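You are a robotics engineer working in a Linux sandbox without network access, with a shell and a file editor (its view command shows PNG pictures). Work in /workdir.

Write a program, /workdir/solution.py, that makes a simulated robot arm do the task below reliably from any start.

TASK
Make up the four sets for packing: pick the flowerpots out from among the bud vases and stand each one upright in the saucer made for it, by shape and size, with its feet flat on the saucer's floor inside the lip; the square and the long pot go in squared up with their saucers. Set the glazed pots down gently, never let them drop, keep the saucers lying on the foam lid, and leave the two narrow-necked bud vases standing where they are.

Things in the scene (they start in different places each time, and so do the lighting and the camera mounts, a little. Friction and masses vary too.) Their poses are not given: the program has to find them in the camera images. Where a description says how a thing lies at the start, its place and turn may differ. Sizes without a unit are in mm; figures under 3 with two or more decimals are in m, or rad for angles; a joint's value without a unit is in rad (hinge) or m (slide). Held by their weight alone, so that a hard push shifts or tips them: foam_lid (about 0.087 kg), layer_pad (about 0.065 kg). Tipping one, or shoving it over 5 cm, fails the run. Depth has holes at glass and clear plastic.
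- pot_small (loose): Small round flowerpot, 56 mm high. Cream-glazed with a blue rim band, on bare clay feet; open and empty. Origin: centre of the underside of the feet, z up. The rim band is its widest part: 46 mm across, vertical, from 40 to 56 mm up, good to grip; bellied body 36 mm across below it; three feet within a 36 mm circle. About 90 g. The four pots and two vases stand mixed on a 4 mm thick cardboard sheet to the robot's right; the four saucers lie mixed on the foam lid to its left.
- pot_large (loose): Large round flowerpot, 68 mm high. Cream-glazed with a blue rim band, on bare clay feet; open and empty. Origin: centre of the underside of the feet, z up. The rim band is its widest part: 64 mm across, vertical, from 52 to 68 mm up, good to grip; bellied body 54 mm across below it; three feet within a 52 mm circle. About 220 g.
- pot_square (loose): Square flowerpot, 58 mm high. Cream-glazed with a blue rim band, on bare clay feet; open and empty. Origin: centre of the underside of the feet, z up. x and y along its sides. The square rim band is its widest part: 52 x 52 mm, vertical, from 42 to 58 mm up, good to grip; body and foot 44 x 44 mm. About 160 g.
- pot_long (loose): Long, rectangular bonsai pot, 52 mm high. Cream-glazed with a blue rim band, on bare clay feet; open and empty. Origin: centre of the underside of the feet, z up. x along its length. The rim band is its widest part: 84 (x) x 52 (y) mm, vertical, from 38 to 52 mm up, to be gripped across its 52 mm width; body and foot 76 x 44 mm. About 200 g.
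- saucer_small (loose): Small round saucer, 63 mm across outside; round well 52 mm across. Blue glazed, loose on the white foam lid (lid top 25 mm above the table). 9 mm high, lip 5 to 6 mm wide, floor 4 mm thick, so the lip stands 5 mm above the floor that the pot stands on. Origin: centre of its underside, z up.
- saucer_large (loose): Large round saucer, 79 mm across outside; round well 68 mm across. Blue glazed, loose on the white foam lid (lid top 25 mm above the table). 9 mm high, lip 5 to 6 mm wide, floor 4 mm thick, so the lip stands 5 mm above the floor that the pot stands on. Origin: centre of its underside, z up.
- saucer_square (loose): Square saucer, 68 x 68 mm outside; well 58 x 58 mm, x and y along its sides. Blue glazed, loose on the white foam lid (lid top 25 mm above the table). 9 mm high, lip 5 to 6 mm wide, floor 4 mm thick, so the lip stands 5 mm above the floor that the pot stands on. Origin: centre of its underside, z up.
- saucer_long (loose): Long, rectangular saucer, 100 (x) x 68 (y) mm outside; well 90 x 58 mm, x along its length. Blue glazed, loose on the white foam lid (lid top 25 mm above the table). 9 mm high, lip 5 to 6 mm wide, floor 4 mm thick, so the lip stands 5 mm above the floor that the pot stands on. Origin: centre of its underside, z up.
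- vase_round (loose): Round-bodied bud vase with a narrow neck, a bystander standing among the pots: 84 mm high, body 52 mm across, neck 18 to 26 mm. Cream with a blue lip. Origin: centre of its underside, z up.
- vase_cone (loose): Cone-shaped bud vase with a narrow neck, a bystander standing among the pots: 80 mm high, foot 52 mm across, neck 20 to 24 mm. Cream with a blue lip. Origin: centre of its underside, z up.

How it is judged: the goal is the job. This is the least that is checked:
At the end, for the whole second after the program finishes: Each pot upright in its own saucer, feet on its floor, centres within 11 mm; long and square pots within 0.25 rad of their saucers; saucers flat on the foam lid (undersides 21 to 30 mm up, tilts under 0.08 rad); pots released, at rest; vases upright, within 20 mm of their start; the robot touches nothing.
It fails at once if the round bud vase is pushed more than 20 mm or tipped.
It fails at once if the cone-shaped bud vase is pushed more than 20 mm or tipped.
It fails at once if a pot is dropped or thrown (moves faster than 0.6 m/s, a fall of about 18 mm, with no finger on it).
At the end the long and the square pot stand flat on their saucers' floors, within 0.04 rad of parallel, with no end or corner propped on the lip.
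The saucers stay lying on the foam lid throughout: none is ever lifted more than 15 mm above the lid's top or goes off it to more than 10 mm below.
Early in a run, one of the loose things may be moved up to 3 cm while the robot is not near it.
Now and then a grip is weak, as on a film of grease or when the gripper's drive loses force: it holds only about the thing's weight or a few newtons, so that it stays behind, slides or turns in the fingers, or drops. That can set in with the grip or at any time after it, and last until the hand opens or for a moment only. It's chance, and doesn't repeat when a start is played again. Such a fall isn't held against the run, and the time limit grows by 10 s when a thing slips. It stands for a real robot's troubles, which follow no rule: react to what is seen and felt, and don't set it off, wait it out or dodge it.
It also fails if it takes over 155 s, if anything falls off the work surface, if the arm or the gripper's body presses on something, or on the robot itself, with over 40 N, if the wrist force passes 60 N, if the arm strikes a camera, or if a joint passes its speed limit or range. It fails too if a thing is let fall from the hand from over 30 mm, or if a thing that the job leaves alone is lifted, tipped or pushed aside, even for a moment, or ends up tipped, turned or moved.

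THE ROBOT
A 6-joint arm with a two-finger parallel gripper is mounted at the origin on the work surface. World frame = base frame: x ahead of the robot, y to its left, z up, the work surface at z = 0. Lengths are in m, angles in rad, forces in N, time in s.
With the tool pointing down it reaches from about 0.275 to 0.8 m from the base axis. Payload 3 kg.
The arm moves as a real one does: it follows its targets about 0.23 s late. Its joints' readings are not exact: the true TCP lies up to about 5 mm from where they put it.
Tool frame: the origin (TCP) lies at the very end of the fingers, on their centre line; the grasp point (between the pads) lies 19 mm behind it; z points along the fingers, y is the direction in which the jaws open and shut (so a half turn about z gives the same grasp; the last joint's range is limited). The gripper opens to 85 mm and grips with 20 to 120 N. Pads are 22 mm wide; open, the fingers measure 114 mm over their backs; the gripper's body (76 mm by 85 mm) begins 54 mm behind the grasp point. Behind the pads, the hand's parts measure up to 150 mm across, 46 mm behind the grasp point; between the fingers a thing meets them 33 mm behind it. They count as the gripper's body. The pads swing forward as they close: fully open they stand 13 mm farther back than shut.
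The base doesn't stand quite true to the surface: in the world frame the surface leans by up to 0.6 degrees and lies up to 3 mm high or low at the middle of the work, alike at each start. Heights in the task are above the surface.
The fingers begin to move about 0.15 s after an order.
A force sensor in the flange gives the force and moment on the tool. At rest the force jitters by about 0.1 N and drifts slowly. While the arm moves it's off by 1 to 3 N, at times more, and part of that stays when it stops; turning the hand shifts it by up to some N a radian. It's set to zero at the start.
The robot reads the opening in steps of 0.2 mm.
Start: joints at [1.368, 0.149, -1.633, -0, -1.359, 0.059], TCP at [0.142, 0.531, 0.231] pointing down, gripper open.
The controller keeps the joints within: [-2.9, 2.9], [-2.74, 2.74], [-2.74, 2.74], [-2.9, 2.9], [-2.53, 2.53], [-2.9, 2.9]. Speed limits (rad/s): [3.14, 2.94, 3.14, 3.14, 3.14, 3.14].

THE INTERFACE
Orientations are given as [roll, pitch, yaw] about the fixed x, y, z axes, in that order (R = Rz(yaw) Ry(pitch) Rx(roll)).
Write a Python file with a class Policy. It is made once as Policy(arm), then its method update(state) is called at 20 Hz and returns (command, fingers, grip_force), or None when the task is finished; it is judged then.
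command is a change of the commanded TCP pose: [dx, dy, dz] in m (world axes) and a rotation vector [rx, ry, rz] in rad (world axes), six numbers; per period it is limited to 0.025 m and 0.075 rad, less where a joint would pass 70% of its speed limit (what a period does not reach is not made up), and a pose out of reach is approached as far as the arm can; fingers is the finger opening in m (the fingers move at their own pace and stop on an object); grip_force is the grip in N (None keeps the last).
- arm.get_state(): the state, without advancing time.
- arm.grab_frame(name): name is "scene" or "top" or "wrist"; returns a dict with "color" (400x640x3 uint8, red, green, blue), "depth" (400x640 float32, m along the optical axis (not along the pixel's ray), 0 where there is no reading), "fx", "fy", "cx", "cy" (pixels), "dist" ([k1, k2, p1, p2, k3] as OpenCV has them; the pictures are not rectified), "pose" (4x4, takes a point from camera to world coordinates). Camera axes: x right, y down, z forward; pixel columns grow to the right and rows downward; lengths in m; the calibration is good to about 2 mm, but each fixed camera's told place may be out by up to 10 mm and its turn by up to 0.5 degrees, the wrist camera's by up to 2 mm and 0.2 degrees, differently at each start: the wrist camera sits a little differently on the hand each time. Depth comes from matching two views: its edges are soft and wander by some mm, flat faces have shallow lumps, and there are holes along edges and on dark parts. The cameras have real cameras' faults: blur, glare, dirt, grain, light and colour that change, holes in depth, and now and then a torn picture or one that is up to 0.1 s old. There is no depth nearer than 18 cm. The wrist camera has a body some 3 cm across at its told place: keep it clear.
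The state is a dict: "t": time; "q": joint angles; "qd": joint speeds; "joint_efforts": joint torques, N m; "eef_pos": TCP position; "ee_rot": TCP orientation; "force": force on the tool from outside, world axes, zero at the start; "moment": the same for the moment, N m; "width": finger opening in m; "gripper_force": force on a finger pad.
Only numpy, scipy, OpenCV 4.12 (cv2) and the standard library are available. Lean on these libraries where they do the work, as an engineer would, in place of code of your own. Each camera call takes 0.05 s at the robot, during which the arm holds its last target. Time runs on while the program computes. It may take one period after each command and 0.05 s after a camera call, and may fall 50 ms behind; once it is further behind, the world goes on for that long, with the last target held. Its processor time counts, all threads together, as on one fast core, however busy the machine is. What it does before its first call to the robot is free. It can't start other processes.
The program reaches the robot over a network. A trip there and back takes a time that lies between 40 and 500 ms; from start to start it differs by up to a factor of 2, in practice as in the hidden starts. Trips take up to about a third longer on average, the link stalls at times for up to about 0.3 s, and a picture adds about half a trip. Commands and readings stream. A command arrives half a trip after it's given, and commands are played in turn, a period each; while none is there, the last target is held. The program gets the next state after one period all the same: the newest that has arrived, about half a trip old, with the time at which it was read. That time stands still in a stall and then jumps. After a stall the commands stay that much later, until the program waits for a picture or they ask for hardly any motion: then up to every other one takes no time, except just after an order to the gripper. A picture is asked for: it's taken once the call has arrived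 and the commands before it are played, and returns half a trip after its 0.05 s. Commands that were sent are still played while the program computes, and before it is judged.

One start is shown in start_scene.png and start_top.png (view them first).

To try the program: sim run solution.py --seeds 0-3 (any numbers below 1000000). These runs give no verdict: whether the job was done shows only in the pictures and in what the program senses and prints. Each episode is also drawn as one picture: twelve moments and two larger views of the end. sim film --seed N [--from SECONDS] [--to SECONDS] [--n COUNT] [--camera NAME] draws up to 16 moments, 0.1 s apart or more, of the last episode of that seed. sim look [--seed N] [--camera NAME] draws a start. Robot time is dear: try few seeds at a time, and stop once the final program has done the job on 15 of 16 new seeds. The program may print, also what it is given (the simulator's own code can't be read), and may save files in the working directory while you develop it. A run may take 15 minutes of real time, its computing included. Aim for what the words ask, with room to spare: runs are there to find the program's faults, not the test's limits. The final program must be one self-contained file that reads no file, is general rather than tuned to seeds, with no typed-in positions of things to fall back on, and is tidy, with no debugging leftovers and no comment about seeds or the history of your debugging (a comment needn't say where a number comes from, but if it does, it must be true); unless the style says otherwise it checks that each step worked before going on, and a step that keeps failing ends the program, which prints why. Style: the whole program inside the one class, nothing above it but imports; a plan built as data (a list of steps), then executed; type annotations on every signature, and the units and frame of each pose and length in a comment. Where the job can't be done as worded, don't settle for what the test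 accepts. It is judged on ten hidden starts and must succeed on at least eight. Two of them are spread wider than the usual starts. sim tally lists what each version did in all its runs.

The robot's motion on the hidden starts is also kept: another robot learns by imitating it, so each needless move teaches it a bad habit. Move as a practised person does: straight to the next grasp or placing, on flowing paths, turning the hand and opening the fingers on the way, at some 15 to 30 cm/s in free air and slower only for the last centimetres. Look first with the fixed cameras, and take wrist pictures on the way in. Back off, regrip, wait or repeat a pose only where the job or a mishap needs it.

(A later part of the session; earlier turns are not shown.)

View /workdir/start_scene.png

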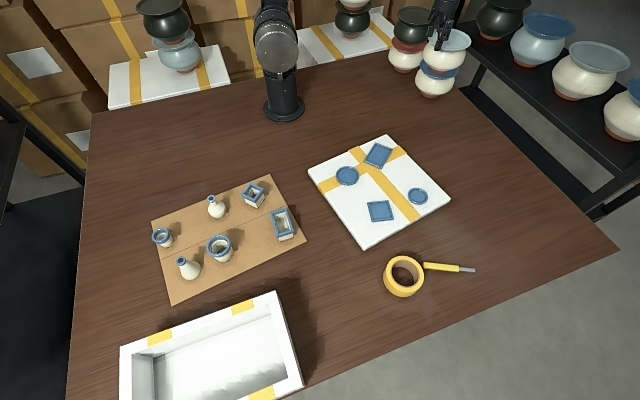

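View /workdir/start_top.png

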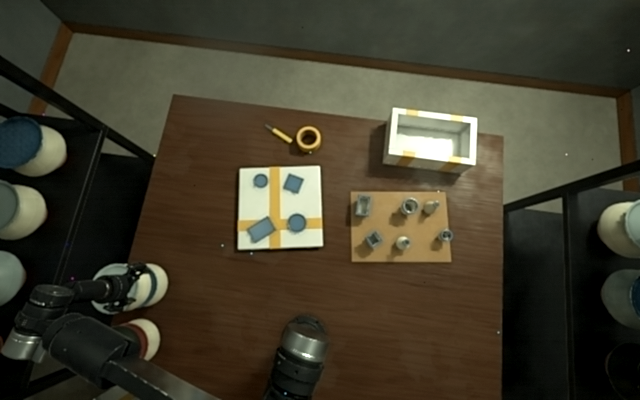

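```bash
cd /workdir && cat > solution.py <<'E'
from collections import Counter
from dataclasses import dataclass, replace
from itertools import permutations
from typing import Any, Iterator, NamedTuple, Optional

import cv2
import numpy as np
from scipy import ndimage
from scipy.optimize import least_squares, linear_sum_assignment
from scipy.spatial.transform import Rotation


class Policy:
    """Stands four flowerpots in their saucers, working from depth pictures and touch.

    Lengths are in m, angles in rad, forces in N and times in s. Positions are in the world frame
    unless a comment says otherwise.

    A "pose" is the array [x, y, z, yaw, pitch] (m and rad, world frame) of the TCP. Its "hand frame"
    is Rz(yaw) Ry(pitch) at the TCP: x towards the wrist camera, y along the jaws, z back up the fingers.
    A "cloud" is an N x 3 array of points (m, world frame); a "plane" is [a, b, c] with z = a x + b y + c.
    Steps and moves are generators that yield once per control period.
    """

    class Shape(NamedTuple):
        """Sizes in m, in the thing's own frame (origin in the middle of its underside, z up)."""
        kind: str
        half_x: float       # half length of the rim
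        half_y: float       # half width of the rim
        height: float
        wall: float         # width of the rim as the depth camera sees it
        symmetry: float     # rad of yaw after which it looks the same; 0 if round
        inset: float = 0.0  # pots: how far the bottom edge of the body lies inside the rim
        floor: float = 0.0  # pots: height of the inner floor

    @dataclass
    class Thing:
        """What is known about one thing."""
        shape: "Policy.Shape"
        xy: np.ndarray            # m, world frame: its origin
        base: float               # m, world frame: height of its origin
        yaw: float = 0.0          # rad; it is turned by Rz(yaw) Ry(pitch) in the world frame
        pitch: float = 0.0        # rad; only for a pot that has toppled
        score: float = 0.0        # how well its rim was seen, up to 1
        yaw_weight: float = 0.0   # 1/rad^2: inverse variance of yaw; 0 until the wrist camera has seen it
        tilt: float = 0.0         # rad: slope of its rim against the surface around it

    class Step(NamedTuple):
        action: str
        name: str = ""  # the set it is about

    class Failure(Exception):
        """A step did not work."""

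    SETS = ("small", "large", "square", "long")
    SHAPES = {
        "pot_small": Shape("pot", 0.023, 0.023, 0.056, 0.007, 0.0, 0.009, 0.006),
        "pot_large": Shape("pot", 0.032, 0.032, 0.068, 0.007, 0.0, 0.009, 0.006),
        "pot_square": Shape("pot", 0.026, 0.026, 0.058, 0.007, np.pi / 2, 0.005, 0.010),
        "pot_long": Shape("pot", 0.042, 0.026, 0.052, 0.007, np.pi, 0.005, 0.010),
        "saucer_small": Shape("saucer", 0.0315, 0.0315, 0.009, 0.0055, 0.0),
        "saucer_large": Shape("saucer", 0.0395, 0.0395, 0.009, 0.0055, 0.0),
        "saucer_square": Shape("saucer", 0.034, 0.034, 0.009, 0.0055, np.pi / 2),
        "saucer_long": Shape("saucer", 0.050, 0.034, 0.009, 0.0055, np.pi),
        # The vases are only obstacles, so one shape that covers both will do.
        "vase_a": Shape("vase", 0.013, 0.013, 0.082, 0.014, 0.0),
        "vase_b": Shape("vase", 0.013, 0.013, 0.082, 0.014, 0.0),
    }
    BAND = 0.016          # m: height of a pot's rim band
    SHEET_TOP = 0.004     # m above the table
    LID_TOP = 0.025       # m above the table
    SAUCER_FLOOR = 0.0045  # m above the lid
    CELL = 0.0025         # m: grid on which rims are matched

    PERIOD = 0.05         # s
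    SPEED = 0.27          # m/s in free air
    ACCELERATION = 0.7    # m/s^2
    TURN_ARM = 0.25       # m/rad: a turn is paced like a move of this length per rad
    GRIP_FORCE = 22.0     # N
    FULL_OPENING = 0.085  # m
    MAX_TRIES = 4

    # Shoulder height, upper arm, forearm, and wrist centre to TCP (m), fitted to the arm's own readings.
    SHOULDER, UPPER_ARM, FOREARM, TOOL = 0.283, 0.376, 0.504, 0.318

    def __init__(self, arm: Any) -> None:
        self.arm = arm
        self.rng = np.random.default_rng(0)
        self.templates = {shape: self._make_templates(shape) for shape in self.SHAPES.values()}
        self.rays: dict[str, np.ndarray] = {}  # per camera: each pixel's ray at depth 1, camera frame
        self.mount = np.eye(4)                 # wrist camera frame to hand frame (m)
        self.things: dict[str, Policy.Thing] = {}
        self.homes: dict[str, Policy.Thing] = {}  # where each pot first stood
        self.lid = np.zeros(2)                 # m, world frame: middle of the foam lid
        self.fixtures = np.zeros((0, 3))       # cloud: tops of the tall things around the work
        self.state: dict[str, Any] = {}
        self.pose = np.zeros(5)                # the commanded pose
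        self.velocity = np.zeros(5)            # its rate, per s
        self.opening = self.FULL_OPENING       # m: the commanded finger opening
        self.held: Optional[str] = None        # the set whose pot is in the hand
        self.hold = np.zeros(3)                # that pot's x, z (m) and pitch (rad) in the hand frame
        self.last_held = np.zeros(2)           # m, world frame: where a pot was last felt in the hand
        self.plan = [self.Step("look"), self.Step("survey"), self.Step("order")]
        self.plan += [self.Step(action, name) for name in self.SETS for action in ("pick", "place", "inspect")]
        self.program = self._execute()

    def update(self, state: dict[str, Any]) -> Optional[tuple[np.ndarray, float, float]]:
        if not self.state:
            self.pose = np.array([*state["eef_pos"], state["ee_rot"][2], 0.0])
        self.state = state
        before = self.pose.copy()
        try:
            next(self.program)
        except StopIteration:
            return None
        turn = self._hand_frame(self.pose) * self._hand_frame(before).inv()
        return np.r_[self.pose[:3] - before[:3], turn.as_rotvec()], self.opening, self.GRIP_FORCE

    # ------------------------------------------------------------------ the plan

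    def _execute(self) -> Iterator[None]:
        """Works through the plan; a failed step is followed by its remedy, a few times at most."""
        actions = {"look": self._look, "survey": self._survey, "order": self._order, "pick": self._pick,
                   "place": self._place, "inspect": self._inspect, "find": self._find, "stand_up": self._stand_up}
        failures: Counter = Counter()
        while self.plan:
            step = self.plan.pop(0)
            try:
                yield from actions[step.action](step.name)
            except self.Failure as failure:
                failures[step] += 1
                print(f"{self.state['t']:.1f} s: {step.action} {step.name} failed: {failure}")
                if failures[step] >= self.MAX_TRIES:
                    print(f"Giving up: {step.action} {step.name} failed {failures[step]} times.")
                    return
                if not step.name or self.held:
                    self.plan.insert(0, step)
                else:
                    self.plan = [self.Step("find", step.name)] + [s for s in self.plan if s.name != step.name]
        print("All four pots stand in their saucers.")

    def _order(self, _: str) -> Iterator[None]:
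        """Sorts the sets so that the fingers have most room and few pots are carried over others."""
        stands = [{n: self.things["pot_" + n] for n in self.SETS}, {n: self._seat(n) for n in self.SETS}]
        rest = self._obstacles(*("pot_" + n for n in self.SETS))
        room, crossed = {}, {}
        for name in self.SETS:
            yield from self._advance(self._heading_for_pots())
            for side, pots in enumerate(stands):
                poses = self._grasps(pots[name])
                for other, pot in pots.items():
                    points = rest if other == name else self._hull(pot)
                    room[side, name, other] = self._clearance(poses, pots[name].shape, points)
                    gap = self._route_distance(pot.xy[None], stands[0][name].xy, stands[1][name].xy)[0]
                    crossed[side, name, other] = other != name and gap < 0.085
        costs = {}
        for order in permutations(self.SETS):
            costs[order] = np.linalg.norm(stands[0][order[0]].xy - self.pose[:2])
            for i, name in enumerate(order):
                for side, present in enumerate((order[i:], order[:i + 1])):
                    costs[order] += self._crowding(np.min([room[side, name, n] for n in present], axis=0).max())
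                    costs[order] += 0.3 * sum(crossed[side, name, n] for n in present)
        best = min(costs, key=costs.get)
        self.plan = [step for name in best for step in self.plan if step.name == name]

    # ------------------------------------------------------------------ the steps

    def _look(self, _: str) -> Iterator[None]:
        """Finds the pots, the vases and the lid with the fixed cameras, before the arm moves."""
        camera = self._grab("wrist")["pose"]
        self.mount[:3] = self._hand_frame(self.pose).inv().as_matrix() @ (camera[:3] - np.c_[np.zeros((3, 3)), self.pose[:3]])
        for name in ("scene", "top"):
            if self._read_table(self._level(self._cloud(self._grab(name)))):
                yield
                return
        raise self.Failure("the fixed cameras do not show four pots, two vases and the lid")

    def _survey(self, _: str) -> Iterator[None]:
        """Finds the saucers with the wrist camera while passing over the lid."""
        for name in self.SETS:
            self.things["saucer_" + name] = self.Thing(self.SHAPES["saucer_" + name], self.lid, self.LID_TOP)
        over = np.array([*self.lid, max(self.pose[2], 0.23), self._azimuth(self.lid) + 0.6, 0.0])
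        while np.linalg.norm(self.pose[:2] - self.lid) > 0.05:
            yield from self._advance(over)
        for periods in (0, 8, 7):
            for _ in range(periods):
                yield from self._advance(self._heading_for_pots())
            if self._find_saucers() > 0.7:
                return
        if min(self.things["saucer_" + n].score for n in self.SETS) > 0.5:
            return
        yield from self._fly(over + [0, 0, 0.06, 0, 0], cruise=over[2] + 0.06)
        if self._find_saucers() < 0.5:
            raise self.Failure("not all four saucers can be seen on the lid")

    def _pick(self, name: str) -> Iterator[None]:
        """Grips an upright pot by its rim band, after a wrist picture on the way down."""
        key = "pot_" + name
        pot = self.things[key]
        self.opening = self._wide(pot.shape)
        goal = self._choose(self._grasps(pot), key)
        top = pot.base + pot.shape.height
        cruise = max(top + 0.1, self._route_top(goal, 0.09, key) + 0.035)
        yield from self._fly(goal, cruise, gate=top + 0.075, stop=top + 0.06)
        self._refresh(self._confirm(key, 0.45), [n for n, t in self.things.items() if n != key and t.shape.kind != "saucer"
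                                                and np.linalg.norm(t.xy - pot.xy) < (0.13 if t.yaw_weight else 0.3)])
        pot = self.things[key]
        self.homes.setdefault(name, pot)
        goal = self._choose(self._grasps(pot), key)
        gate = pot.base + pot.shape.height + 0.025
        yield from self._fly(goal, max(self.pose[2], gate), gate=gate, speed=0.15)
        yield from self._grip(name)

    def _place(self, name: str) -> Iterator[None]:
        """Carries the pot to its saucer, checks saucer and hold in one wrist picture, and sets it down."""
        key = "pot_" + name
        goal = self._choose(self._placings(self._seat(name)), key)
        hang = -self.hold[1]
        cruise = max(goal[2] + 0.06, self._route_top(goal, self.SHAPES[key].half_x + 0.05, key) + hang + 0.028)
        yield from self._fly(goal, cruise, gate=goal[2] + 0.05, stop=goal[2] + 0.045)
        try:
            self._measure_hold(self._confirm("saucer_" + name, 0.25))
        except self.Failure:
            self._check_hold()
            yield from self._search_saucer(name)
            raise
        yield from self._set_down(name, self._seat(name))

    def _inspect(self, name: str) -> Iterator[None]:
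        """Checks a placed pot with a wrist picture while the hand leaves for the next one."""
        pot = self.things["pot_" + name]
        height = pot.base + pot.shape.height + 0.1
        over = np.array([*pot.xy, height, self.pose[3], 0.0])
        if self.plan and self.plan[0].action == "pick" and np.linalg.norm(self.pose[:2] - pot.xy) < 0.02:
            key = "pot_" + self.plan[0].name
            onward = self._choose(self._grasps(self.things[key]), key)
            onward[2] = height
            while self._span(self.pose - over) < 0.035 or self.pose[2] < height - 0.01:
                yield from self._advance(onward if self.pose[2] > height - 0.045 else over)
        else:
            yield from self._fly(over, max(height, self.pose[2]))
            yield from self._arrive(0.025)
        for _ in range(2):
            waiting = ["saucer_" + step.name for step in self.plan[:2] if step.action == "place"]
            seen = self._refresh(self._grab("wrist"), ["pot_" + name] + waiting, also=["saucer_" + name])
            fault = self._fault(name) if "pot_" + name in seen else "it is not to be seen in its saucer"
            if not fault:
                return
        raise self.Failure(fault)

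    def _find(self, name: str) -> Iterator[None]:
        """Looks for a pot after a mishap and plans whatever it still needs."""
        key = "pot_" + name
        shape = self.SHAPES[key]
        self.opening = self._wide(shape)
        spot = self.last_held if np.linalg.norm(self.last_held - self.pose[:2]) < 0.2 else self.things[key].xy
        previous = None
        for _ in range(8):
            if previous is None or np.linalg.norm(spot - self.pose[:2]) > 0.05:
                yaw = np.clip(self.pose[3], self._azimuth(spot) - 2.0, self._azimuth(spot) + 2.0)
                yield from self._fly(np.array([*self._within_reach(spot), 0.18, yaw, 0.0]), max(0.18, self.pose[2]))
                yield from self._arrive(0.015)
            frame = self._grab("wrist")
            self._refresh(frame, [n for n, t in self.things.items() if n != key and np.linalg.norm(t.xy - spot) < 0.25])
            pot = self._fit_stray(self._cloud(frame), key, spot)
            if pot is None:
                spot, previous = self._spot_from_afar(key, spot), None
                continue
            spot = self._band_centre(pot)[:2]
            if previous is not None and np.linalg.norm(spot - previous) < 0.003:
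                break
            previous = spot
            for _ in range(3):
                yield from self._advance(self.pose)
        else:
            raise self.Failure("it cannot be found at rest")
        self.things[key] = pot
        remedy = ["pick", "place", "inspect"] if self._fault(name) else []
        if pot.pitch:
            remedy.insert(0, "stand_up")
        knocked = [n for n in self.SETS if n != name and all(step.name != n for step in self.plan)
                   and np.linalg.norm(self.things["pot_" + n].xy - spot) < 0.13 and self._fault(n)]
        self.plan = [self.Step(action, name) for action in remedy] + [self.Step("find", n) for n in knocked] + self.plan

    def _stand_up(self, name: str) -> Iterator[None]:
        """Takes a toppled pot with the hand leaning, and stands it where it first stood."""
        key = "pot_" + name
        pot = self.things[key]
        if 2 * pot.shape.half_y > self.FULL_OPENING - 0.01 or pot.pitch > 2.0:
            raise self.Failure("the hand cannot take it the way it lies")
        home = replace(self.homes[name], shape=pot.shape._replace(symmetry=0.0))
        grasps = self._grasps(pot)
        costs = self._costs(grasps, key, self.pose)
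        for i, grasp in enumerate(grasps):
            self.hold = self._in_hand(pot, grasp)
            costs[i] += self._costs(self._placings(home), key, grasp).min()
        goal = grasps[costs.argmin()]
        self.opening = self.FULL_OPENING
        yield from self._fly(goal, max(self.pose[2], 0.16), gate=0.13, speed=0.16)
        yield from self._grip(name)
        goal = self._choose(self._placings(home), key)
        cruise = self._route_top(goal, 0.15, key) + 0.09
        yield from self._fly(goal, max(cruise, 0.14), gate=goal[2] + 0.08, stop=goal[2] + 0.04, speed=0.18)
        yield from self._set_down(name, home)
        self.things[key] = replace(self.homes[name], yaw=self.pose[3], yaw_weight=0.0)

    # ------------------------------------------------------------------ handling

    def _grip(self, name: str) -> Iterator[None]:
        """Closes the fingers on a pot and checks by width and force that they have it."""
        pot = self.things["pot_" + name]
        self.last_held = self.pose[:2].copy()
        yield from self._arrive(0.006)
        for _ in range(2):
            self.opening = 0.0
            end = self.state["t"] + 1.2
            while self.state["t"] < end and self.state["gripper_force"] < 0.6 * self.GRIP_FORCE:
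                yield
            if abs(self.state["width"] - 2 * pot.shape.half_y) > 0.006:
                break
            if self.state["gripper_force"] >= 0.6 * self.GRIP_FORCE:
                self.held = name
                self.hold = self._in_hand(pot, np.r_[self.state["eef_pos"], self.pose[3:]])
                return
            yield from self._release(pot.shape)
        reason = f"no firm grip ({self.state['width'] * 1000:.0f} mm, {self.state['gripper_force']:.0f} N)"
        yield from self._release(pot.shape)
        raise self.Failure(reason)

    def _check_hold(self) -> None:
        """Raises a failure if the fingers have closed on nothing."""
        if self.held is None:
            return
        if self.state["width"] < 2 * self.SHAPES["pot_" + self.held].half_y - 0.013:
            self.held = None
            raise self.Failure("it slipped out of the fingers")
        if self.state["width"] > 2 * self.SHAPES["pot_" + self.held].half_y - 0.004:
            self.last_held = self.state["eef_pos"][:2].copy()

    def _set_down(self, name: str, seat: Thing) -> Iterator[None]:
        """Lowers the held pot until it is felt to stand at `seat`, and lets go."""
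        goal = self._choose(self._placings(seat), "pot_" + name)
        landing = goal[2]  # m, world frame: height of the TCP when the feet touch
        goal[2] += 0.002
        gate = goal[2] + 0.018
        descent = self._fly(goal, max(self.pose[2], gate), gate=gate, speed=0.1)
        forces = []
        while self.pose[2] > landing - 0.006:
            forces.append(self.state["force"][2])
            above = self.state["eef_pos"][2] - landing
            if above < 0.025 and forces[-1] - np.median(forces) > (3.5 if above < 0.004 else 8.0):
                break
            if next(descent, True):
                self._check_hold()
                self.pose[2] -= 0.005 * self.PERIOD
            yield
        print("DBG touch", name, "above %.4f cmd %.4f" % (above, self.pose[2] - landing), np.round(forces[-5:], 1))
        self.pose[2] = max(self.pose[2], self.state["eef_pos"][2] - 0.001)
        self.velocity[:] = 0
        self.held = None
        self.things["pot_" + name] = seat
        yield from self._release(seat.shape)

    def _release(self, shape: Shape) -> Iterator[None]:
        """Opens the fingers and waits until they are off the pot."""
        self.opening = self._wide(shape)
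        end = self.state["t"] + 1.5
        yield
        while self.state["width"] < 2 * shape.half_y + 0.003 and self.state["t"] < end:
            yield

    def _search_saucer(self, name: str) -> Iterator[None]:
        """Draws back, so that the held pot no longer hides the place where its saucer should be."""
        key = "saucer_" + name
        view = self.pose + [-0.05 * np.cos(self.pose[3]), -0.05 * np.sin(self.pose[3]), 0, 0, 0]
        view[:3] = *self._within_reach(view[:2]), 0.2
        yield from self._fly(view, view[2])
        yield from self._arrive(0.01)
        self.things[key] = self._fit(self._cloud(self._grab("wrist")), self.things[key], 0.2, 0.65) or self.things[key]

    def _fault(self, name: str) -> str:
        """What is wrong with a pot's stand in its saucer, by the latest pictures; empty if nothing is."""
        pot, seat = self.things["pot_" + name], self._seat(name)
        offset, skew = np.linalg.norm(pot.xy - seat.xy), abs(self._skew(pot, seat))
        print("DBG fault", name, "off %.4f skew %.3f tilt %.3f dz %.4f score %.2f %.2f" % (offset, skew, pot.tilt, pot.base - seat.base, pot.score, seat.score))
        if offset > 0.007:
            return f"it stands {offset * 1000:.0f} mm off the middle of its saucer"
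        if pot.pitch or pot.tilt > 0.045 or abs(pot.base - seat.base) > 0.004:
            return "it does not stand flat on its saucer's floor"
        return f"it is turned {skew:.3f} rad against its saucer" if skew > 0.028 else ""

    # ------------------------------------------------------------------ motion

    def _advance(self, goal: np.ndarray, speed: float = SPEED) -> Iterator[None]:
        """One period towards the pose `goal` at up to `speed` (m/s); level and upright motion are paced apart."""
        self._check_hold()
        kick = self.ACCELERATION * self.PERIOD
        for axes in ([1, 1, 0, 1, 1], [0, 0, 1, 0, 0]):
            gap = (goal - self.pose) * axes
            distance = max(self._span(gap), abs(gap[2]), 1e-9)
            braking = np.sqrt(kick ** 2 / 4 + 2 * self.ACCELERATION * distance) - kick / 2
            change = gap / distance * min(speed, braking, distance / self.PERIOD) - self.velocity * axes
            self.velocity += change * min(1.0, 1.3 * kick / max(self._span(change), abs(change[2]), 1e-9))
        self.pose += self.velocity * self.PERIOD
        self.pose[:2] = self._within_reach(self.pose[:2])
        yield

    def _fly(self, goal: np.ndarray, cruise: float, gate: Optional[float] = None, stop: float = -1.0,
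             speed: float = SPEED) -> Iterator[None]:
        """Up, across and down to the pose `goal` on one rounded path.

        Heights are the TCP's (m, world frame): it crosses at `cruise`, is lined up by `gate`, and if `stop`
        is given, the move ends there, still under way.
        """
        goal = np.r_[self._within_reach(goal[:2]), goal[2:]]
        risen = False
        while True:
            across = self._span(goal - self.pose)
            if across < 1e-4 and self.pose[2] <= stop:
                return
            if across < 1e-4 and abs(self.pose[2] - goal[2]) < 1e-4:
                self.velocity[:] = 0
                return
            risen = risen or self.pose[2] > cruise - 0.03
            aim = goal.copy() if risen or (across < 0.04 and self.pose[2] > goal[2] + 0.02) else self.pose.copy()
            aim[2] = cruise if across > 0.04 else goal[2] if across < 0.003 or gate is None else gate
            if not risen and across < 0.003:
                aim = goal
            yield from self._advance(aim, speed)

    def _arrive(self, tolerance: float) -> Iterator[None]:
        """Waits until the arm is within `tolerance` (m) of the commanded pose."""
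        end = self.state["t"] + 2.0
        while np.linalg.norm(self.state["eef_pos"] - self.pose[:3]) > tolerance:
            if self.state["t"] > end:
                self.pose[:3] = self.state["eef_pos"]
                raise self.Failure("the arm did not get there")
            yield

    def _heading_for_pots(self) -> np.ndarray:
        """A pose over the middle of the pots, at the present height."""
        middle = np.mean([self.things["pot_" + n].xy for n in self.SETS], axis=0)
        return np.array([*middle, self.pose[2], self._azimuth(middle) + 0.6, 0.0])

    def _span(self, move: np.ndarray) -> float:
        """The level length (m) of a change of pose, or that of its turn if this takes longer."""
        return max(np.hypot(move[0], move[1]), self.TURN_ARM * np.hypot(move[3], move[4]))

    @staticmethod
    def _within_reach(xy: np.ndarray) -> np.ndarray:
        """The nearest place (m, world frame) that the hand reaches pointing down."""
        radius = np.linalg.norm(xy)
        return xy * np.clip(radius, 0.28, 0.8) / radius

    @staticmethod
    def _azimuth(xy: np.ndarray) -> np.ndarray:
        """Direction (rad, world frame) of places or poses, seen from the base."""
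        return np.arctan2(xy[..., 1], xy[..., 0])

    @staticmethod
    def _hand_frame(poses: np.ndarray) -> Rotation:
        return Rotation.from_euler("ZY", poses[..., 3:])

    # ------------------------------------------------------------------ choosing poses

    def _seat(self, name: str) -> Thing:
        """A pot as it should stand in its saucer."""
        saucer = self.things["saucer_" + name]
        return replace(saucer, shape=self.SHAPES["pot_" + name], base=saucer.base + self.SAUCER_FLOOR, yaw_weight=0.0)

    def _wide(self, shape: Shape) -> float:
        """The finger opening (m) with which to come up to a pot and to leave it."""
        return min(2 * shape.half_y + 0.020, self.FULL_OPENING)

    def _band_centre(self, pot: Thing) -> np.ndarray:
        """The middle of a pot's rim band (m, world frame)."""
        axis = Rotation.from_euler("ZY", [pot.yaw, pot.pitch]).apply([0, 0, 1])
        return np.r_[pot.xy, pot.base] + axis * (pot.shape.height - self.BAND / 2)

    def _yaws(self, thing: Thing, step: float) -> np.ndarray:
        """The hand's yaws (rad, world frame), `step` apart or close together if it is 0, that suit a thing."""
        yaws = thing.yaw + step * np.arange(-8, 9) if step else self.pose[3] + np.pi / 18 * np.arange(-36, 37)
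        return yaws[abs(yaws - self._azimuth(thing.xy)) < 2.4]

    def _grasps(self, pot: Thing) -> np.ndarray:
        """The poses in which the pads lie on a pot's rim band."""
        if pot.pitch:
            leans = np.unique(np.minimum(pot.pitch, [0.35, 0.5, 0.65, 0.8]))
            turns = [[yaw, lean * np.cos(yaw - pot.yaw)] for yaw in self._yaws(pot, np.pi) for lean in leans]
        else:
            turns = [[yaw, 0.0] for yaw in self._yaws(pot, pot.shape.symmetry)]
        poses = np.c_[np.zeros((len(turns), 3)), turns]
        setback = 0.013 * (2 * pot.shape.half_y / self.FULL_OPENING) ** 2  # m: of the open pads behind the TCP
        depth = (0.010 if pot.pitch else 0.014) + setback  # m: from the middle of the band to the TCP
        poses[:, :3] = self._band_centre(pot) - self._hand_frame(poses).apply([0, 0, depth])
        return poses

    def _in_hand(self, pot: Thing, pose: np.ndarray) -> np.ndarray:
        """A pot's x, z (m) and pitch (rad) in the hand frame of `pose`."""
        origin = self._hand_frame(pose).inv().apply(np.r_[pot.xy, pot.base] - pose[:3])
        return np.array([origin[0], origin[2], pot.pitch * np.cos(pose[3] - pot.yaw) - pose[4]])

    def _placings(self, seat: Thing) -> np.ndarray:
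        """The poses in which the held pot stands at `seat`."""
        poses = np.array([[*seat.xy, seat.base, yaw, -self.hold[2]] for yaw in self._yaws(seat, seat.shape.symmetry)])
        poses[:, :3] -= self._hand_frame(poses).apply([self.hold[0], 0, self.hold[1]])
        return poses

    def _choose(self, poses: np.ndarray, key: str) -> np.ndarray:
        """The best of some poses at the pot `key`."""
        best = poses[self._costs(poses, key, self.pose).argmin()]
        print("DBG choose", key, best.round(3), "clear", self._clearance(best[None], self.SHAPES[key], self._obstacles(key)).round(4))
        return best

    def _costs(self, poses: np.ndarray, key: str, start: np.ndarray) -> np.ndarray:
        """How bad each pose at the pot `key` is: for lack of room, and for the turn from the pose `start`."""
        twist = poses[:, 3] - self._azimuth(poses)
        costs = self._crowding(self._clearance(poses, self.SHAPES[key], self._obstacles(key))) + 0.2 * twist ** 2
        costs += 0.5 * abs(poses[:, 3] - start[3]) + 0.5 * abs(twist - start[3] + self._azimuth(start))
        if abs(poses[:, 4]).max() > 0.3:
            costs += 4 * poses[:, 4] ** 2 + np.max([self._strain(start + share * (poses - start))
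                                                    for share in np.linspace(0, 1, 7)], axis=0)
        return costs

    @staticmethod
    def _crowding(clearance: np.ndarray) -> np.ndarray:
        """The cost of having only `clearance` (m) around the hand."""
        return (np.maximum(0.018 - clearance, 0) / 0.007) ** 2

    def _strain(self, poses: np.ndarray) -> np.ndarray:
        """The cost of leaning poses near the ends of the arm's reach, or with its wrist nearly straight."""
        back = self._hand_frame(poses).apply([0, 0, 1])
        wrist = poses[:, :3] + self.TOOL * back - [0, 0, self.SHOULDER]  # m, from the shoulder, world axes
        reach, heading = np.linalg.norm(wrist, axis=1), self._azimuth(wrist)
        cosine = (self.FOREARM ** 2 + reach ** 2 - self.UPPER_ARM ** 2) / (2 * self.FOREARM * reach)
        slope = np.arcsin(wrist[:, 2] / reach) - np.arccos(np.clip(cosine, -1, 1))
        forearm = Rotation.from_euler("ZY", np.c_[heading, np.pi / 2 - slope])
        roll, bend, turn = (forearm.inv() * self._hand_frame(poses) * Rotation.from_euler("y", np.pi)).as_euler("ZYZ").T
        excess = [(0.32 - reach) / 0.02, (reach - 0.82) / 0.02, (0.45 - bend) / 0.08, (bend - 2.25) / 0.1,
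                  (abs(roll) - 2.2) / 0.2, (abs(turn) - 2.4) / 0.1]
        return (np.maximum(excess, 0) ** 2).sum(axis=0)

    def _hull(self, thing: Thing) -> np.ndarray:
        """A cloud on a thing's outside."""
        shape = thing.shape
        angles = np.linspace(0, 2 * np.pi, 32, endpoint=False)
        ring = np.c_[np.cos(angles), np.sin(angles)]
        if shape.symmetry:
            ring /= abs(ring).max(axis=1, keepdims=True)
        levels = [(shape.half_x, shape.half_y, shape.height + 0.002 - down) for down in (0.0, 0.017, 0.034)]
        if shape.kind == "vase":
            levels[2:] = [(0.020, 0.020, 0.046), (0.027, 0.027, 0.032)]
        local = np.vstack([np.c_[ring * (x, y), np.full(len(ring), z)] for x, y, z in levels])
        return Rotation.from_euler("ZY", [thing.yaw, thing.pitch]).apply(local) + [*thing.xy, thing.base]

    def _obstacles(self, *but: str) -> np.ndarray:
        """A cloud on everything that stands up from the table, but for the things named."""
        return np.vstack([self.fixtures] + [self._hull(thing) for name, thing in self.things.items()
                                            if name not in but and thing.shape.kind != "saucer"])

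    def _clearance(self, poses: np.ndarray, shape: Shape, points: np.ndarray) -> np.ndarray:
        """For each pose, the room (m) between a cloud and the hand, opened for a pot of this shape."""
        leaning = abs(poses[:, 4]).max() > 0.3
        points = points[np.linalg.norm(points[:, :2] - poses[0, :2], axis=1) < (0.3 if leaning else 0.13)]
        x, y, z = np.einsum("pji,pnj->ipn", self._hand_frame(poses).as_matrix(), points - poses[:, None, :3])
        opening = self._wide(shape)
        # The hand's half sizes along its length (m, hand frame): fingers, their links, then the body.
        half_x = np.interp(z, [0.025, 0.040, 0.060, 0.068], [0.013, 0.020, 0.020, 0.040])
        half_y = np.interp(z, [0.030, 0.060, 0.110, 0.130], [opening / 2 + 0.0145, *[opening / 4 + 0.054] * 2, 0.045])
        hand = np.max([abs(x) - half_x, abs(y) - half_y, -2 * z], axis=0)
        camera = np.linalg.norm(np.dstack([x, y, z]) - self.mount[:3, 3], axis=2) - 0.035
        room = np.minimum(hand, camera).min(axis=1, initial=0.1)
        camera_height = poses[:, 2] + self._hand_frame(poses).apply(self.mount[:3, 3])[:, 2]
        return np.minimum(room, camera_height - self.LID_TOP - 0.035)

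    @staticmethod
    def _route_distance(places: np.ndarray, start: np.ndarray, end: np.ndarray) -> np.ndarray:
        """Distance (m) of each place from the line between `start` and `end` (all xy, world frame)."""
        line = end - start
        share = np.clip((places - start) @ line / max(line @ line, 1e-9), 0, 1)
        return np.linalg.norm(places - start - share[:, None] * line, axis=1)

    def _route_top(self, goal: np.ndarray, radius: float, but: str) -> float:
        """The height (m, world frame) of the tallest obstacle within `radius` (m) of the way to a pose."""
        points = self._obstacles(but)
        return points[self._route_distance(points[:, :2], self.pose[:2], goal[:2]) < radius, 2].max(initial=0.0)

    # ------------------------------------------------------------------ pictures and geometry

    def _grab(self, camera: str) -> dict[str, Any]:
        """A frame with "points" added: rows x columns x 3, m, camera frame, zero where there is no depth."""
        frame = dict(self.arm.grab_frame(camera))
        stride = 2 if camera == "wrist" else 1
        depth = frame["depth"][::stride, ::stride]
        if camera not in self.rays:
            rows, columns = np.indices(depth.shape) * stride
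            matrix = np.array([[frame["fx"], 0, frame["cx"]], [0, frame["fy"], frame["cy"]], [0, 0, 1]])
            pixels = np.dstack([columns, rows]).reshape(-1, 1, 2).astype(np.float32)
            flat = cv2.undistortPoints(pixels, matrix, np.asarray(frame["dist"], float))
            self.rays[camera] = np.dstack([flat.reshape(*depth.shape, 2), np.ones_like(depth)])
        frame["points"] = self.rays[camera] * depth[..., None]
        return frame

    @staticmethod
    def _cloud(frame: dict[str, Any]) -> np.ndarray:
        points = frame["points"][frame["points"][..., 2] > 0]
        return points @ frame["pose"][:3, :3].T + frame["pose"][:3, 3]

    def _plane(self, cloud: np.ndarray, tolerance: float, max_slope: float = 0.035) -> np.ndarray:
        """The roughly level plane with the most points within `tolerance` (m) of it."""
        points = cloud[self.rng.integers(len(cloud), size=1200)]
        design = np.c_[points[:, :2], np.ones(len(points))]
        triples = self.rng.integers(len(points), size=(80, 3))
        planes = (np.linalg.pinv(design[triples]) @ points[triples, 2:])[..., 0]
        support = (abs(planes @ design.T - points[:, 2]) < tolerance).sum(axis=1)
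        plane = planes[np.argmax(support * (np.hypot(planes[:, 0], planes[:, 1]) < max_slope))]
        for _ in range(3):
            on = abs(design @ plane - points[:, 2]) < tolerance
            plane = np.linalg.lstsq(design[on], points[on, 2], rcond=None)[0]
        return plane

    @staticmethod
    def _heights(cloud: np.ndarray, plane: np.ndarray) -> np.ndarray:
        """Heights (m) of points above a plane."""
        return cloud[:, 2] - cloud[:, :2] @ plane[:2] - plane[2]

    @staticmethod
    def _outline_distance(shape: Shape, offsets: np.ndarray, yaw: float = 0.0) -> np.ndarray:
        """How far (m) level offsets from a thing's origin lie outside its rim, when it is turned by `yaw`."""
        if not shape.symmetry:
            return np.hypot(offsets[..., 0], offsets[..., 1]) - shape.half_x
        cos, sin = np.cos(yaw), np.sin(yaw)
        return np.maximum(abs(offsets @ [cos, sin]) - shape.half_x, abs(offsets @ [-sin, cos]) - shape.half_y)

    def _shell_distance(self, shape: Shape, points: np.ndarray) -> np.ndarray:
        """Distance (m) of points in a pot's own frame from its shell: rim band, body or floor."""
        out, up = self._outline_distance(shape, points[:, :2]), points[:, 2]
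        waist, body = shape.height - self.BAND, -shape.inset + (-0.001 if shape.symmetry else 0.001)
        return np.min([np.hypot(out - np.clip(out, -0.005, -0.001), up - np.clip(up, waist, shape.height)),
                       np.hypot(out - np.clip(out, body - 0.001, body + 0.001), up - np.clip(up, 0.002, waist)),
                       np.hypot(np.maximum(out - body, 0), up - shape.floor)], axis=0)

    @staticmethod
    def _skew(a: Thing, b: Thing) -> float:
        """The least turn (rad) by which the first thing's sides differ from the second's."""
        step = a.shape.symmetry
        return (a.yaw - b.yaw + step / 2) % step - step / 2 if step else 0.0

    def _make_templates(self, shape: Shape) -> dict[float, np.ndarray]:
        """Per yaw (rad), a kernel that rewards rim on a shape's rim and punishes rim beside it."""
        size = int((np.hypot(shape.half_x, shape.half_y * bool(shape.symmetry)) + 0.012) / self.CELL)
        grid = np.moveaxis(np.mgrid[-size:size + 1, -size:size + 1], 0, -1) * self.CELL
        templates = {}
        for yaw in np.arange(0, shape.symmetry or 0.01, np.pi / 24):
            off = abs(self._outline_distance(shape, grid, yaw) + shape.wall / 2) - shape.wall / 2
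            rim, beside = off < 0, (off > 0.003) & (off < 0.009)
            templates[yaw] = (0.7 * rim / rim.sum() - 0.3 * beside / beside.sum()).astype(np.float32)
        return templates

    def _match(self, shape: Shape, cloud: np.ndarray, on_rim: np.ndarray) -> tuple[np.ndarray, np.ndarray, np.ndarray]:
        """Places on a grid (xy, m, world frame), and for each the yaw and score of the shape's best fit."""
        corner = cloud[:, :2].min(axis=0) - 0.02
        cells = np.round((cloud[:, :2] - corner) / self.CELL).astype(int)
        evidence = np.zeros(cells.max(axis=0) + 9, np.float32)
        evidence[tuple(cells.T)] = -1
        evidence[tuple(cells[on_rim].T)] = 1
        scores = np.array([cv2.filter2D(evidence, -1, kernel, borderType=cv2.BORDER_CONSTANT).ravel()
                           for kernel in self.templates[shape].values()])
        places = corner + np.indices(evidence.shape).reshape(2, -1).T * self.CELL
        return places, np.array(list(self.templates[shape]))[scores.argmax(axis=0)], scores.max(axis=0)

    # ------------------------------------------------------------------ the fixed cameras

    def _level(self, cloud: np.ndarray) -> np.ndarray:
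        """The part of a cloud that lies before the robot, with z as the height above the table."""
        radius = np.hypot(cloud[:, 0], cloud[:, 1])
        cloud = cloud[(radius > 0.2) & (radius < 0.95) & (cloud[:, 0] > 0.1) & (abs(cloud[:, 2] - 0.06) < 0.1)]
        table = cloud[cloud[:, 2] < 0.04]
        if len(table) < 2000:
            raise self.Failure("a fixed camera does not show the table")
        return np.c_[cloud[:, :2], self._heights(cloud, self._plane(table, 0.0025))]

    def _read_table(self, cloud: np.ndarray) -> bool:
        """Takes the lid, the fixtures, the pots and the vases from a levelled cloud, if it shows them well."""
        corner, cell = cloud[:, :2].min(axis=0), 0.008
        cells = tuple(np.round((cloud[:, :2] - corner) / cell).astype(int).T)
        top = np.full(np.max(cells, axis=1) + 1, -1.0)
        np.maximum.at(top, cells, cloud[:, 2])
        labels, _ = ndimage.label(ndimage.binary_opening(abs(top - self.LID_TOP - 0.003) < 0.010, iterations=2))
        lid = ndimage.binary_fill_holes(labels == np.bincount(labels.ravel(), minlength=2)[1:].argmax() + 1)
        tall = top > 0.105
        cloud = cloud[~ndimage.binary_dilation(tall | lid, iterations=2)[cells]]
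        raised = cloud[(cloud[:, 2] > 0.05) & (np.hypot(cloud[:, 0], cloud[:, 1]) < 0.82), :2]
        if lid.sum() * cell ** 2 < 0.04 or len(raised) < 100:
            return False
        low, high = np.percentile(raised, [0.5, 99.5], axis=0)
        things = self._identify(cloud[np.all((cloud[:, :2] > low - 0.02) & (cloud[:, :2] < high + 0.02), axis=1)])
        print("DBG look", {n: round(float(t.score), 2) for n, t in things.items()})
        if min(thing.score for thing in things.values()) < 0.08:
            return False
        self.things = things
        self.lid = corner + np.argwhere(lid).mean(axis=0) * cell
        places = corner + np.argwhere(tall) * cell
        self.fixtures = np.vstack([np.c_[places, top[tall] - down] for down in (0.0, 0.04)])
        return True

    def _identify(self, cloud: np.ndarray) -> dict[str, Thing]:
        """Shares out the likeliest sites in a levelled cloud among the pots and vases, by rim and height."""
        shapes = {name: shape for name, shape in self.SHAPES.items() if shape.kind != "saucer"}
        places, yaws, scores = zip(*[self._match(shape, cloud, abs(cloud[:, 2] - shape.height + 0.008) < 0.02)
                                     for shape in shapes.values()])
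        places, best = places[0], np.max(scores, axis=0)
        sites, tops = [], []
        for _ in range(len(shapes) + 2):
            middle = places[best.argmax()]
            distance = np.linalg.norm(places - middle, axis=1)
            best[distance < 0.05] = -1
            sites.append(np.flatnonzero(distance < 0.015))
            tops.append(np.sort(cloud[np.linalg.norm(cloud[:, :2] - middle, axis=1) < 0.036, 2])[-5:].min(initial=0.1))
        fit = np.array([[score[site].max() for site in sites] for score in scores])
        fit -= (np.subtract.outer([shape.height + 0.003 for shape in shapes.values()], tops) / 0.025) ** 2
        things = {}
        for name, row, column in zip(shapes, *linear_sum_assignment(fit, maximize=True)):
            at = sites[column][scores[row][sites[column]].argmax()]
            things[name] = self.Thing(shapes[name], places[at], self.SHEET_TOP, yaws[row][at], score=fit[row, column])
        return things

    def _spot_from_afar(self, key: str, fallback: np.ndarray) -> np.ndarray:
        """Where (xy, m, world frame) the fixed cameras show something that may be the lost pot."""
        for camera in ("scene", "top"):
            blob = self._unexplained(self._level(self._cloud(self._grab(camera))), key, fallback, 0.02)
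            if len(blob) > 25:
                return blob[:, :2].mean(axis=0)
        return fallback

    # ------------------------------------------------------------------ the wrist camera

    def _fit(self, cloud: np.ndarray, guess: Thing, search: float, min_score: float) -> Optional[Thing]:
        """An upright thing, found by its rim within `search` (m) of a guess; None if it is not there."""
        shape = guess.shape
        cloud = cloud[abs(cloud[:, :2] - guess.xy).max(axis=1) < search + shape.half_x + 0.025]
        ground = cloud[abs(cloud[:, 2] - guess.base + 0.002) < 0.012]
        if len(ground) < 200:
            return None
        plane = self._plane(ground, 0.001)
        if shape.kind == "saucer":
            cloud = cloud[self._heights(cloud, plane) < shape.height + 0.003]
            on_rim = self._heights(cloud, plane) > 0.7 * shape.height
        else:
            on_rim = abs(self._heights(cloud, plane) - shape.height - 0.002) < 0.009
        if on_rim.sum() < 40:
            return None
        places, yaws, scores = self._match(shape, cloud, on_rim)
        best = np.argmax(scores - 2 * (np.linalg.norm(places - guess.xy, axis=1) > search))
        xy, yaw, score = places[best], yaws[best], float(scores[best])
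        rim = cloud[on_rim]
        rim = rim[abs(self._outline_distance(shape, rim[:, :2] - xy, yaw) + shape.wall / 2) < shape.wall / 2 + 0.005]
        if score < min_score or len(rim) < 40:
            return None
        top = plane + [0, 0, shape.height]
        if shape.kind != "saucer":
            top = self._plane(rim, 0.001, max_slope=0.25)
            rim = rim[self._heights(rim, top) > -0.003]

        def misfit(shift: np.ndarray) -> np.ndarray:
            """In mm, for a shift of [x, y] in mm and a turn in 1/30 rad."""
            offsets = rim[:, :2] - xy - shift[:2] / 1000
            return 1000 * (self._outline_distance(shape, offsets, yaw + shift[2] / 30) + shape.wall / 2)

        if shape.kind != "vase":
            shift = least_squares(misfit, np.zeros(3), loss="soft_l1", f_scale=2.0, ftol=1e-4, max_nfev=12).x
            xy, yaw = xy + shift[:2] / 1000, yaw + shift[2] / 30 * bool(shape.symmetry)
        return self.Thing(shape, xy, top @ [*xy, 1] - shape.height, yaw, score=score,
                          yaw_weight=(score ** 2 / 0.004) ** 2, tilt=float(np.linalg.norm(top[:2] - plane[:2])))

    def _merge(self, key: str, new: Thing) -> bool:
        """Takes in a new sighting; True if it agrees with the last one, in which case their yaws are averaged."""
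        old = self.things[key]
        self.things[key] = new
        skew = self._skew(old, new)
        print("DBG see", key, (new.xy * 1000).round(1), "%.3f z %.4f sc %.2f d %.4f sk %.3f w %d" % (new.yaw, new.base, new.score, np.linalg.norm(new.xy - old.xy), skew, old.yaw_weight > 0))
        if not old.yaw_weight or np.linalg.norm(new.xy - old.xy) > 0.006:
            return False
        if skew ** 2 > 3.5 ** 2 * (1 / old.yaw_weight + 1 / new.yaw_weight):
            return False
        new.yaw_weight += old.yaw_weight
        new.yaw += skew * old.yaw_weight / new.yaw_weight
        return True

    def _confirm(self, key: str, min_score: float) -> dict[str, Any]:
        """Takes wrist pictures until one agrees with the thing's last sighting, and returns it."""
        for _ in range(4):
            frame = self._grab("wrist")
            thing = self._fit(self._cloud(frame), self.things[key], 0.055, min_score)
            if thing is not None and self._merge(key, thing):
                return frame
        raise self.Failure(f"{key} is not where it was")

    def _refresh(self, frame: dict[str, Any], keys: list[str], also: list[str] = []) -> list[str]:
        """Updates the things that a wrist picture shows well, and names them."""
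        cloud, seen = self._cloud(frame), []
        for key in keys + also:
            thing = self._fit(cloud, self.things[key], 0.055 if key in keys else 0.015, 0.55 if key in keys else 0.25)
            if thing is not None:
                self._merge(key, thing)
                seen.append(key)
        return seen

    def _find_saucers(self) -> float:
        """Searches a wrist picture for the saucers not yet seen well; returns the worst score of the four."""
        cloud = self._cloud(self._grab("wrist"))
        keys = ["saucer_" + name for name in self.SETS]
        for key in keys:
            if self.things[key].score < 0.8:
                guess = self.Thing(self.SHAPES[key], self.lid, self.LID_TOP)
                self.things[key] = self._fit(cloud, guess, 0.2, max(self.things[key].score, 0.3)) or self.things[key]
        for a, b in permutations([self.things[key] for key in keys], 2):
            if np.linalg.norm(a.xy - b.xy) < 0.055 and a.score < b.score:
                a.score = 0.0
        print("DBG saucers", [round(self.things[key].score, 2) for key in keys])
        return min(self.things[key].score for key in keys)

    def _measure_hold(self, frame: dict[str, Any]) -> None:
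        """Corrects the held pot's place in the hand by its silhouette and by the depth of its floor."""
        shape = self.SHAPES["pot_" + self.held]
        middle = round(frame["cx"] / 2)
        strip = frame["points"][:, middle - 4:middle + 5]
        valid = strip[..., 2] > 0
        low = strip @ frame["pose"][2, :3] + frame["pose"][2, 3] < self.things["saucer_" + self.held].base + 0.014
        background = ndimage.binary_opening((valid & low).mean(axis=1) > 0.5, iterations=2)
        eye = self.mount[[0, 2], 3]  # m, hand frame, like all [x, z] below
        rays = self.rays["wrist"][:, middle] @ self.mount[[0, 2], :3].T
        rays /= np.linalg.norm(rays, axis=1, keepdims=True)
        pads = np.argmax(rays @ -eye)
        if background[pads] or not background[:pads].any():
            return
        first = np.flatnonzero(background[:pads])[-1]
        last = pads + np.argmax(np.r_[background[pads:], True])
        edges = [(rays[first] + rays[first + 1]) / 2]
        if last < len(rays) - 8:
            edges.append((rays[last - 1] + rays[last]) / 2)
        points = strip[first + 4:last - 3][(valid & ~low)[first + 4:last - 3]] @ self.mount[:3, :3].T + self.mount[:3, 3]
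        outline = np.array([[shape.half_x - shape.inset, 0.0035], [shape.half_x, shape.height - self.BAND],
                            [shape.half_x, shape.height]])  # m, the pot's own frame
        outline = np.vstack([outline, outline * [-1, 1]])
        band = shape.height - self.BAND / 2

        def misfit(hold: np.ndarray) -> np.ndarray:
            """In units of the expected errors, for the pot's x, z (m) and pitch (rad) in the hand frame."""
            turn = Rotation.from_euler("y", hold[2]).as_matrix()
            corners = outline @ turn[::2, ::2].T + hold[:2] - eye
            grazing = [(sign * corners @ [-ray[1], ray[0]]).max() / 0.001 for sign, ray in zip((1, -1), edges)]
            shell = self._shell_distance(shape, (points - [hold[0], 0, hold[1]]) @ turn) / 0.001
            gripped = hold[0] + band * np.sin(hold[2]) - self.hold[0] - band * np.sin(self.hold[2])
            return np.r_[grazing, gripped / 0.003, (hold - self.hold)[1:] / [0.02, 0.15], 3 * shell / np.sqrt(len(shell) + 1)]

        fits = [least_squares(misfit, self.hold - [0, slide, 0], x_scale=[0.001, 0.001, 0.03], loss="soft_l1",
                              ftol=1e-3, max_nfev=15) for slide in (0.0, 0.012)]
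        hold = fits[int(fits[1].cost < fits[0].cost - 1)].x
        print("DBG hold", self.held, self.hold.round(4), hold.round(4), [round(f.cost, 2) for f in fits], first, last, len(points))
        self.hold = np.where(abs(hold - self.hold) > [0.0, 0.003, 0.07], hold, self.hold)

    def _unexplained(self, cloud: np.ndarray, key: str, near: np.ndarray, slack: float) -> np.ndarray:
        """The lump in a cloud, by `near` (xy), that is farther than `slack` (m) from every other known thing."""
        cloud = cloud[(cloud[:, 2] > 0.016) & (np.linalg.norm(cloud[:, :2], axis=1) < 0.8)]
        for name, thing in self.things.items():
            if name != key and thing.shape.kind != "saucer":
                out = self._outline_distance(thing.shape, cloud[:, :2] - thing.xy, thing.yaw)
                cloud = cloud[out > slack + 0.014 * (thing.shape.kind == "vase")]
        if len(cloud) == 0:
            return cloud
        corner, cell = cloud[:, :2].min(axis=0), 0.005
        cells = tuple(np.round((cloud[:, :2] - corner) / cell).astype(int).T)
        top = np.zeros(np.max(cells, axis=1) + 1)
        np.maximum.at(top, cells, cloud[:, 2])
        labels, count = ndimage.label(ndimage.binary_dilation(top > 0.041))
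        lumps = [cloud[labels[cells] == label] for label in range(1, count + 1)]
        lumps = [lump for lump in lumps if 0.035 < np.ptp(lump[:, :2], axis=0).max() < 0.14 and lump[:, 2].max() < 0.125
                 and len(lump) > 40]
        distances = [np.linalg.norm(lump[:, :2].mean(axis=0) - near) for lump in lumps]
        return lumps[np.argmin(distances)] if lumps else cloud[:0]

    def _fit_stray(self, cloud: np.ndarray, key: str, near: np.ndarray) -> Optional[Thing]:
        """A pot anywhere in a wrist cloud, upright or toppled."""
        shape = self.SHAPES[key]
        lump = self._unexplained(cloud, key, near, 0.005)
        if len(lump) < 150:
            return None
        middle, top = lump[:, :2].mean(axis=0), np.percentile(lump[:, 2], 97)
        upright = self._fit(cloud, self.Thing(shape, middle, top - shape.height), 0.035, 0.55)
        if upright is not None:
            return upright
        lump = lump[lump[:, 2] > top - 0.03]
        lump = lump[self.rng.integers(len(lump), size=250)]
        centre = np.array([0, 0, shape.height / 2])  # m, the pot's own frame

        def misfit(pose: np.ndarray) -> np.ndarray:
            """In mm, for the pot's centre (m) and its yaw, pitch and spin (rad), world frame."""
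            return 1000 * self._shell_distance(shape, Rotation.from_euler("ZYZ", pose[3:]).inv().apply(lump - pose[:3]) + centre)

        spins = np.arange(0, shape.symmetry or 0.01, np.pi / 2)
        fits = [least_squares(misfit, [*middle, top - shape.half_y, yaw, pitch, spin], loss="soft_l1",
                              x_scale=[0.003] * 3 + [0.1] * 3, ftol=1e-3, max_nfev=25)
                for yaw in np.arange(8) * np.pi / 4 for pitch in (0.5, 1.5) for spin in spins]
        best = min(fits, key=self._cost_of)
        print("DBG stray", best.x.round(3), np.sort([f.cost for f in fits]).round(), len(lump))
        if best.cost > 0.8 * len(lump):
            return None
        turn = Rotation.from_euler("ZYZ", best.x[3:])
        origin = best.x[:3] - turn.apply(centre)
        x_axis, y_axis, axis = turn.as_matrix().T
        jaws = np.cross([0, 0, 1], axis)
        if shape.symmetry:
            jaws = y_axis if abs(y_axis[2]) < abs(x_axis[2]) + 0.3 * (shape.half_x > shape.half_y) else x_axis
            if jaws is x_axis:
                shape = shape._replace(half_x=shape.half_y, half_y=shape.half_x)
        yaw = float(self._azimuth(jaws)) - np.pi / 2
        pitch = float(np.arctan2(axis[:2] @ [np.cos(yaw), np.sin(yaw)], axis[2]))
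        return self.Thing(shape, origin[:2], origin[2], yaw + np.pi * (pitch < 0), abs(pitch))

    @staticmethod
    def _cost_of(fit: Any) -> float:
        return fit.cost
E
cat > dev/t4.py <<'E'
import sys;sys.path.insert(0,'/workdir')
from u import *
import time
from solution import Policy
fr,log=pickle.load(open('dev/runs/a607064f.pkl','rb'))
d0=pickle.load(open('dev/fx/0.pkl','rb'))
class A:
    def grab_frame(s,n): return s.d[n]
a=A();a.d=d0;P=Policy(a);P.update(d0['st']);print(P.mount.round(4))
for k,n,h in [(6,'long',.0263),(9,'small',.0314),(13,'large',.0399),(16,'square',.0325)]:
  for slide in (0,.01,.018):
    a.d={'wrist':fr[k]};P.held=n;P.hold=np.array([0,-h+slide,0]);xy,yaw,b,_=fr[k]['things']['saucer_'+n];P.things['saucer_'+n]=P.Thing(P.SHAPES['saucer_'+n],xy,b,yaw)
    t=time.process_time();P._measure_hold(P._grab('wrist'));print('   ',time.process_time()-t)
# strain vs joints
from scipy.spatial.transform import Rotation
for l in log[::150]:
    st=l[0];poses=np.array([[*st['eef_pos'],st['ee_rot'][2],0]]);self=P
    back = self._hand_frame(poses).apply([0, 0, 1])
    wrist = poses[:, :3] + self.TOOL * back - [0, 0, self.SHOULDER]
    reach, heading = np.linalg.norm(wrist, axis=1), self._azimuth(wrist)
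    cosine = (self.FOREARM ** 2 + reach ** 2 - self.UPPER_ARM ** 2) / (2 * self.FOREARM * reach)
    slope = np.arcsin(wrist[:, 2] / reach) - np.arccos(np.clip(cosine, -1, 1))
    forearm = Rotation.from_euler("ZY", np.c_[heading, np.pi / 2 - slope])
    print((forearm.inv() * self._hand_frame(poses) * Rotation.from_euler("y", np.pi)).as_euler("ZYZ").round(2),st['q'][3:].round(2))
E
OMP_NUM_THREADS=1 python3 dev/t4.py
```

```text
DBG look {'pot_small': 0.29, 'pot_large': 0.47, 'pot_square': 0.39, 'pot_long': 0.44, 'vase_a': 0.56, 'vase_b': 0.54}
[[ 4.000e-04 -9.558e-01 -2.939e-01  7.440e-02]
 [-1.000e+00 -5.000e-04  1.000e-04 -5.000e-04]
 [-2.000e-04  2.939e-01 -9.558e-01  1.438e-01]
 [ 0.000e+00  0.000e+00  0.000e+00  1.000e+00]]
DBG hold long [ 0.     -0.0263  0.    ] [ 0.0009 -0.0272  0.0075] [np.float64(1.15), np.float64(1.15)] 82 200 197
    0.011497722999999849
DBG hold long [ 0.     -0.0163  0.    ] [ 0.0009 -0.0272  0.006 ] [np.float64(1.29), np.float64(1.29)] 82 200 197
    0.008277494999999968
DBG hold long [ 0.     -0.0083  0.    ] [ 0.0009 -0.0271  0.0052] [np.float64(1.52), np.float64(1.52)] 82 200 197
    0.009845545999999983
DBG hold small [ 0.     -0.0314  0.    ] [ 0.0012 -0.03   -0.0111] [np.float64(86.79), np.float64(86.79)] 105 179 85
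    0.007469464000000148
DBG hold small [ 0.     -0.0214  0.    ] [ 0.0012 -0.03   -0.0106] [np.float64(86.87), np.float64(86.87)] 105 179 85
    0.008232750999999983
DBG hold small [ 0.     -0.0134  0.    ] [ 0.0012 -0.03   -0.0112] [np.float64(87.08), np.float64(87.08)] 105 179 85
    0.007095801000000179
DBG hold large [ 0.     -0.0399  0.    ] [ 0.0016 -0.0405 -0.0295] [np.float64(11.31), np.float64(11.31)] 94 193 271
    0.009056809999999915
DBG hold large [ 0.     -0.0299  0.    ] [ 0.0031 -0.0399 -0.0805] [np.float64(11.48), np.float64(11.44)] 94 193 271
    0.009162694000000027
DBG hold large [ 0.     -0.0219  0.    ] [ 0.0031 -0.0399 -0.0804] [np.float64(11.7), np.float64(11.7)] 94 193 271
    0.00976142499999999
DBG hold square [ 0.     -0.0325  0.    ] [ 0.0002 -0.0324 -0.0254] [np.float64(1.2), np.float64(1.2)] 99 184 155
    0.009763417999999913
DBG hold square [ 0.     -0.0225  0.    ] [ 0.0003 -0.0324 -0.0258] [np.float64(1.31), np.float64(1.31)] 99 184 155
    0.009370931999999943
DBG hold square [ 0.     -0.0145  0.    ] [ 0.0003 -0.0324 -0.026 ] [np.float64(1.54), np.float64(1.54)] 99 184 155
    0.010754463000000047
[[0.   1.36 0.  ]] [ 0.   -1.36  0.06]
[[0.   1.12 0.36]] [ 0.   -1.12  0.42]
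[[-0.    1.17  0.1 ]] [ 0.   -1.17  0.18]
[[-0.    1.09 -0.09]] [ 0.   -1.09 -0.04]
[[0.   1.23 0.02]] [ 0.   -1.23  0.08]
[[0.   0.98 0.25]] [-0.   -0.98  0.33]
```

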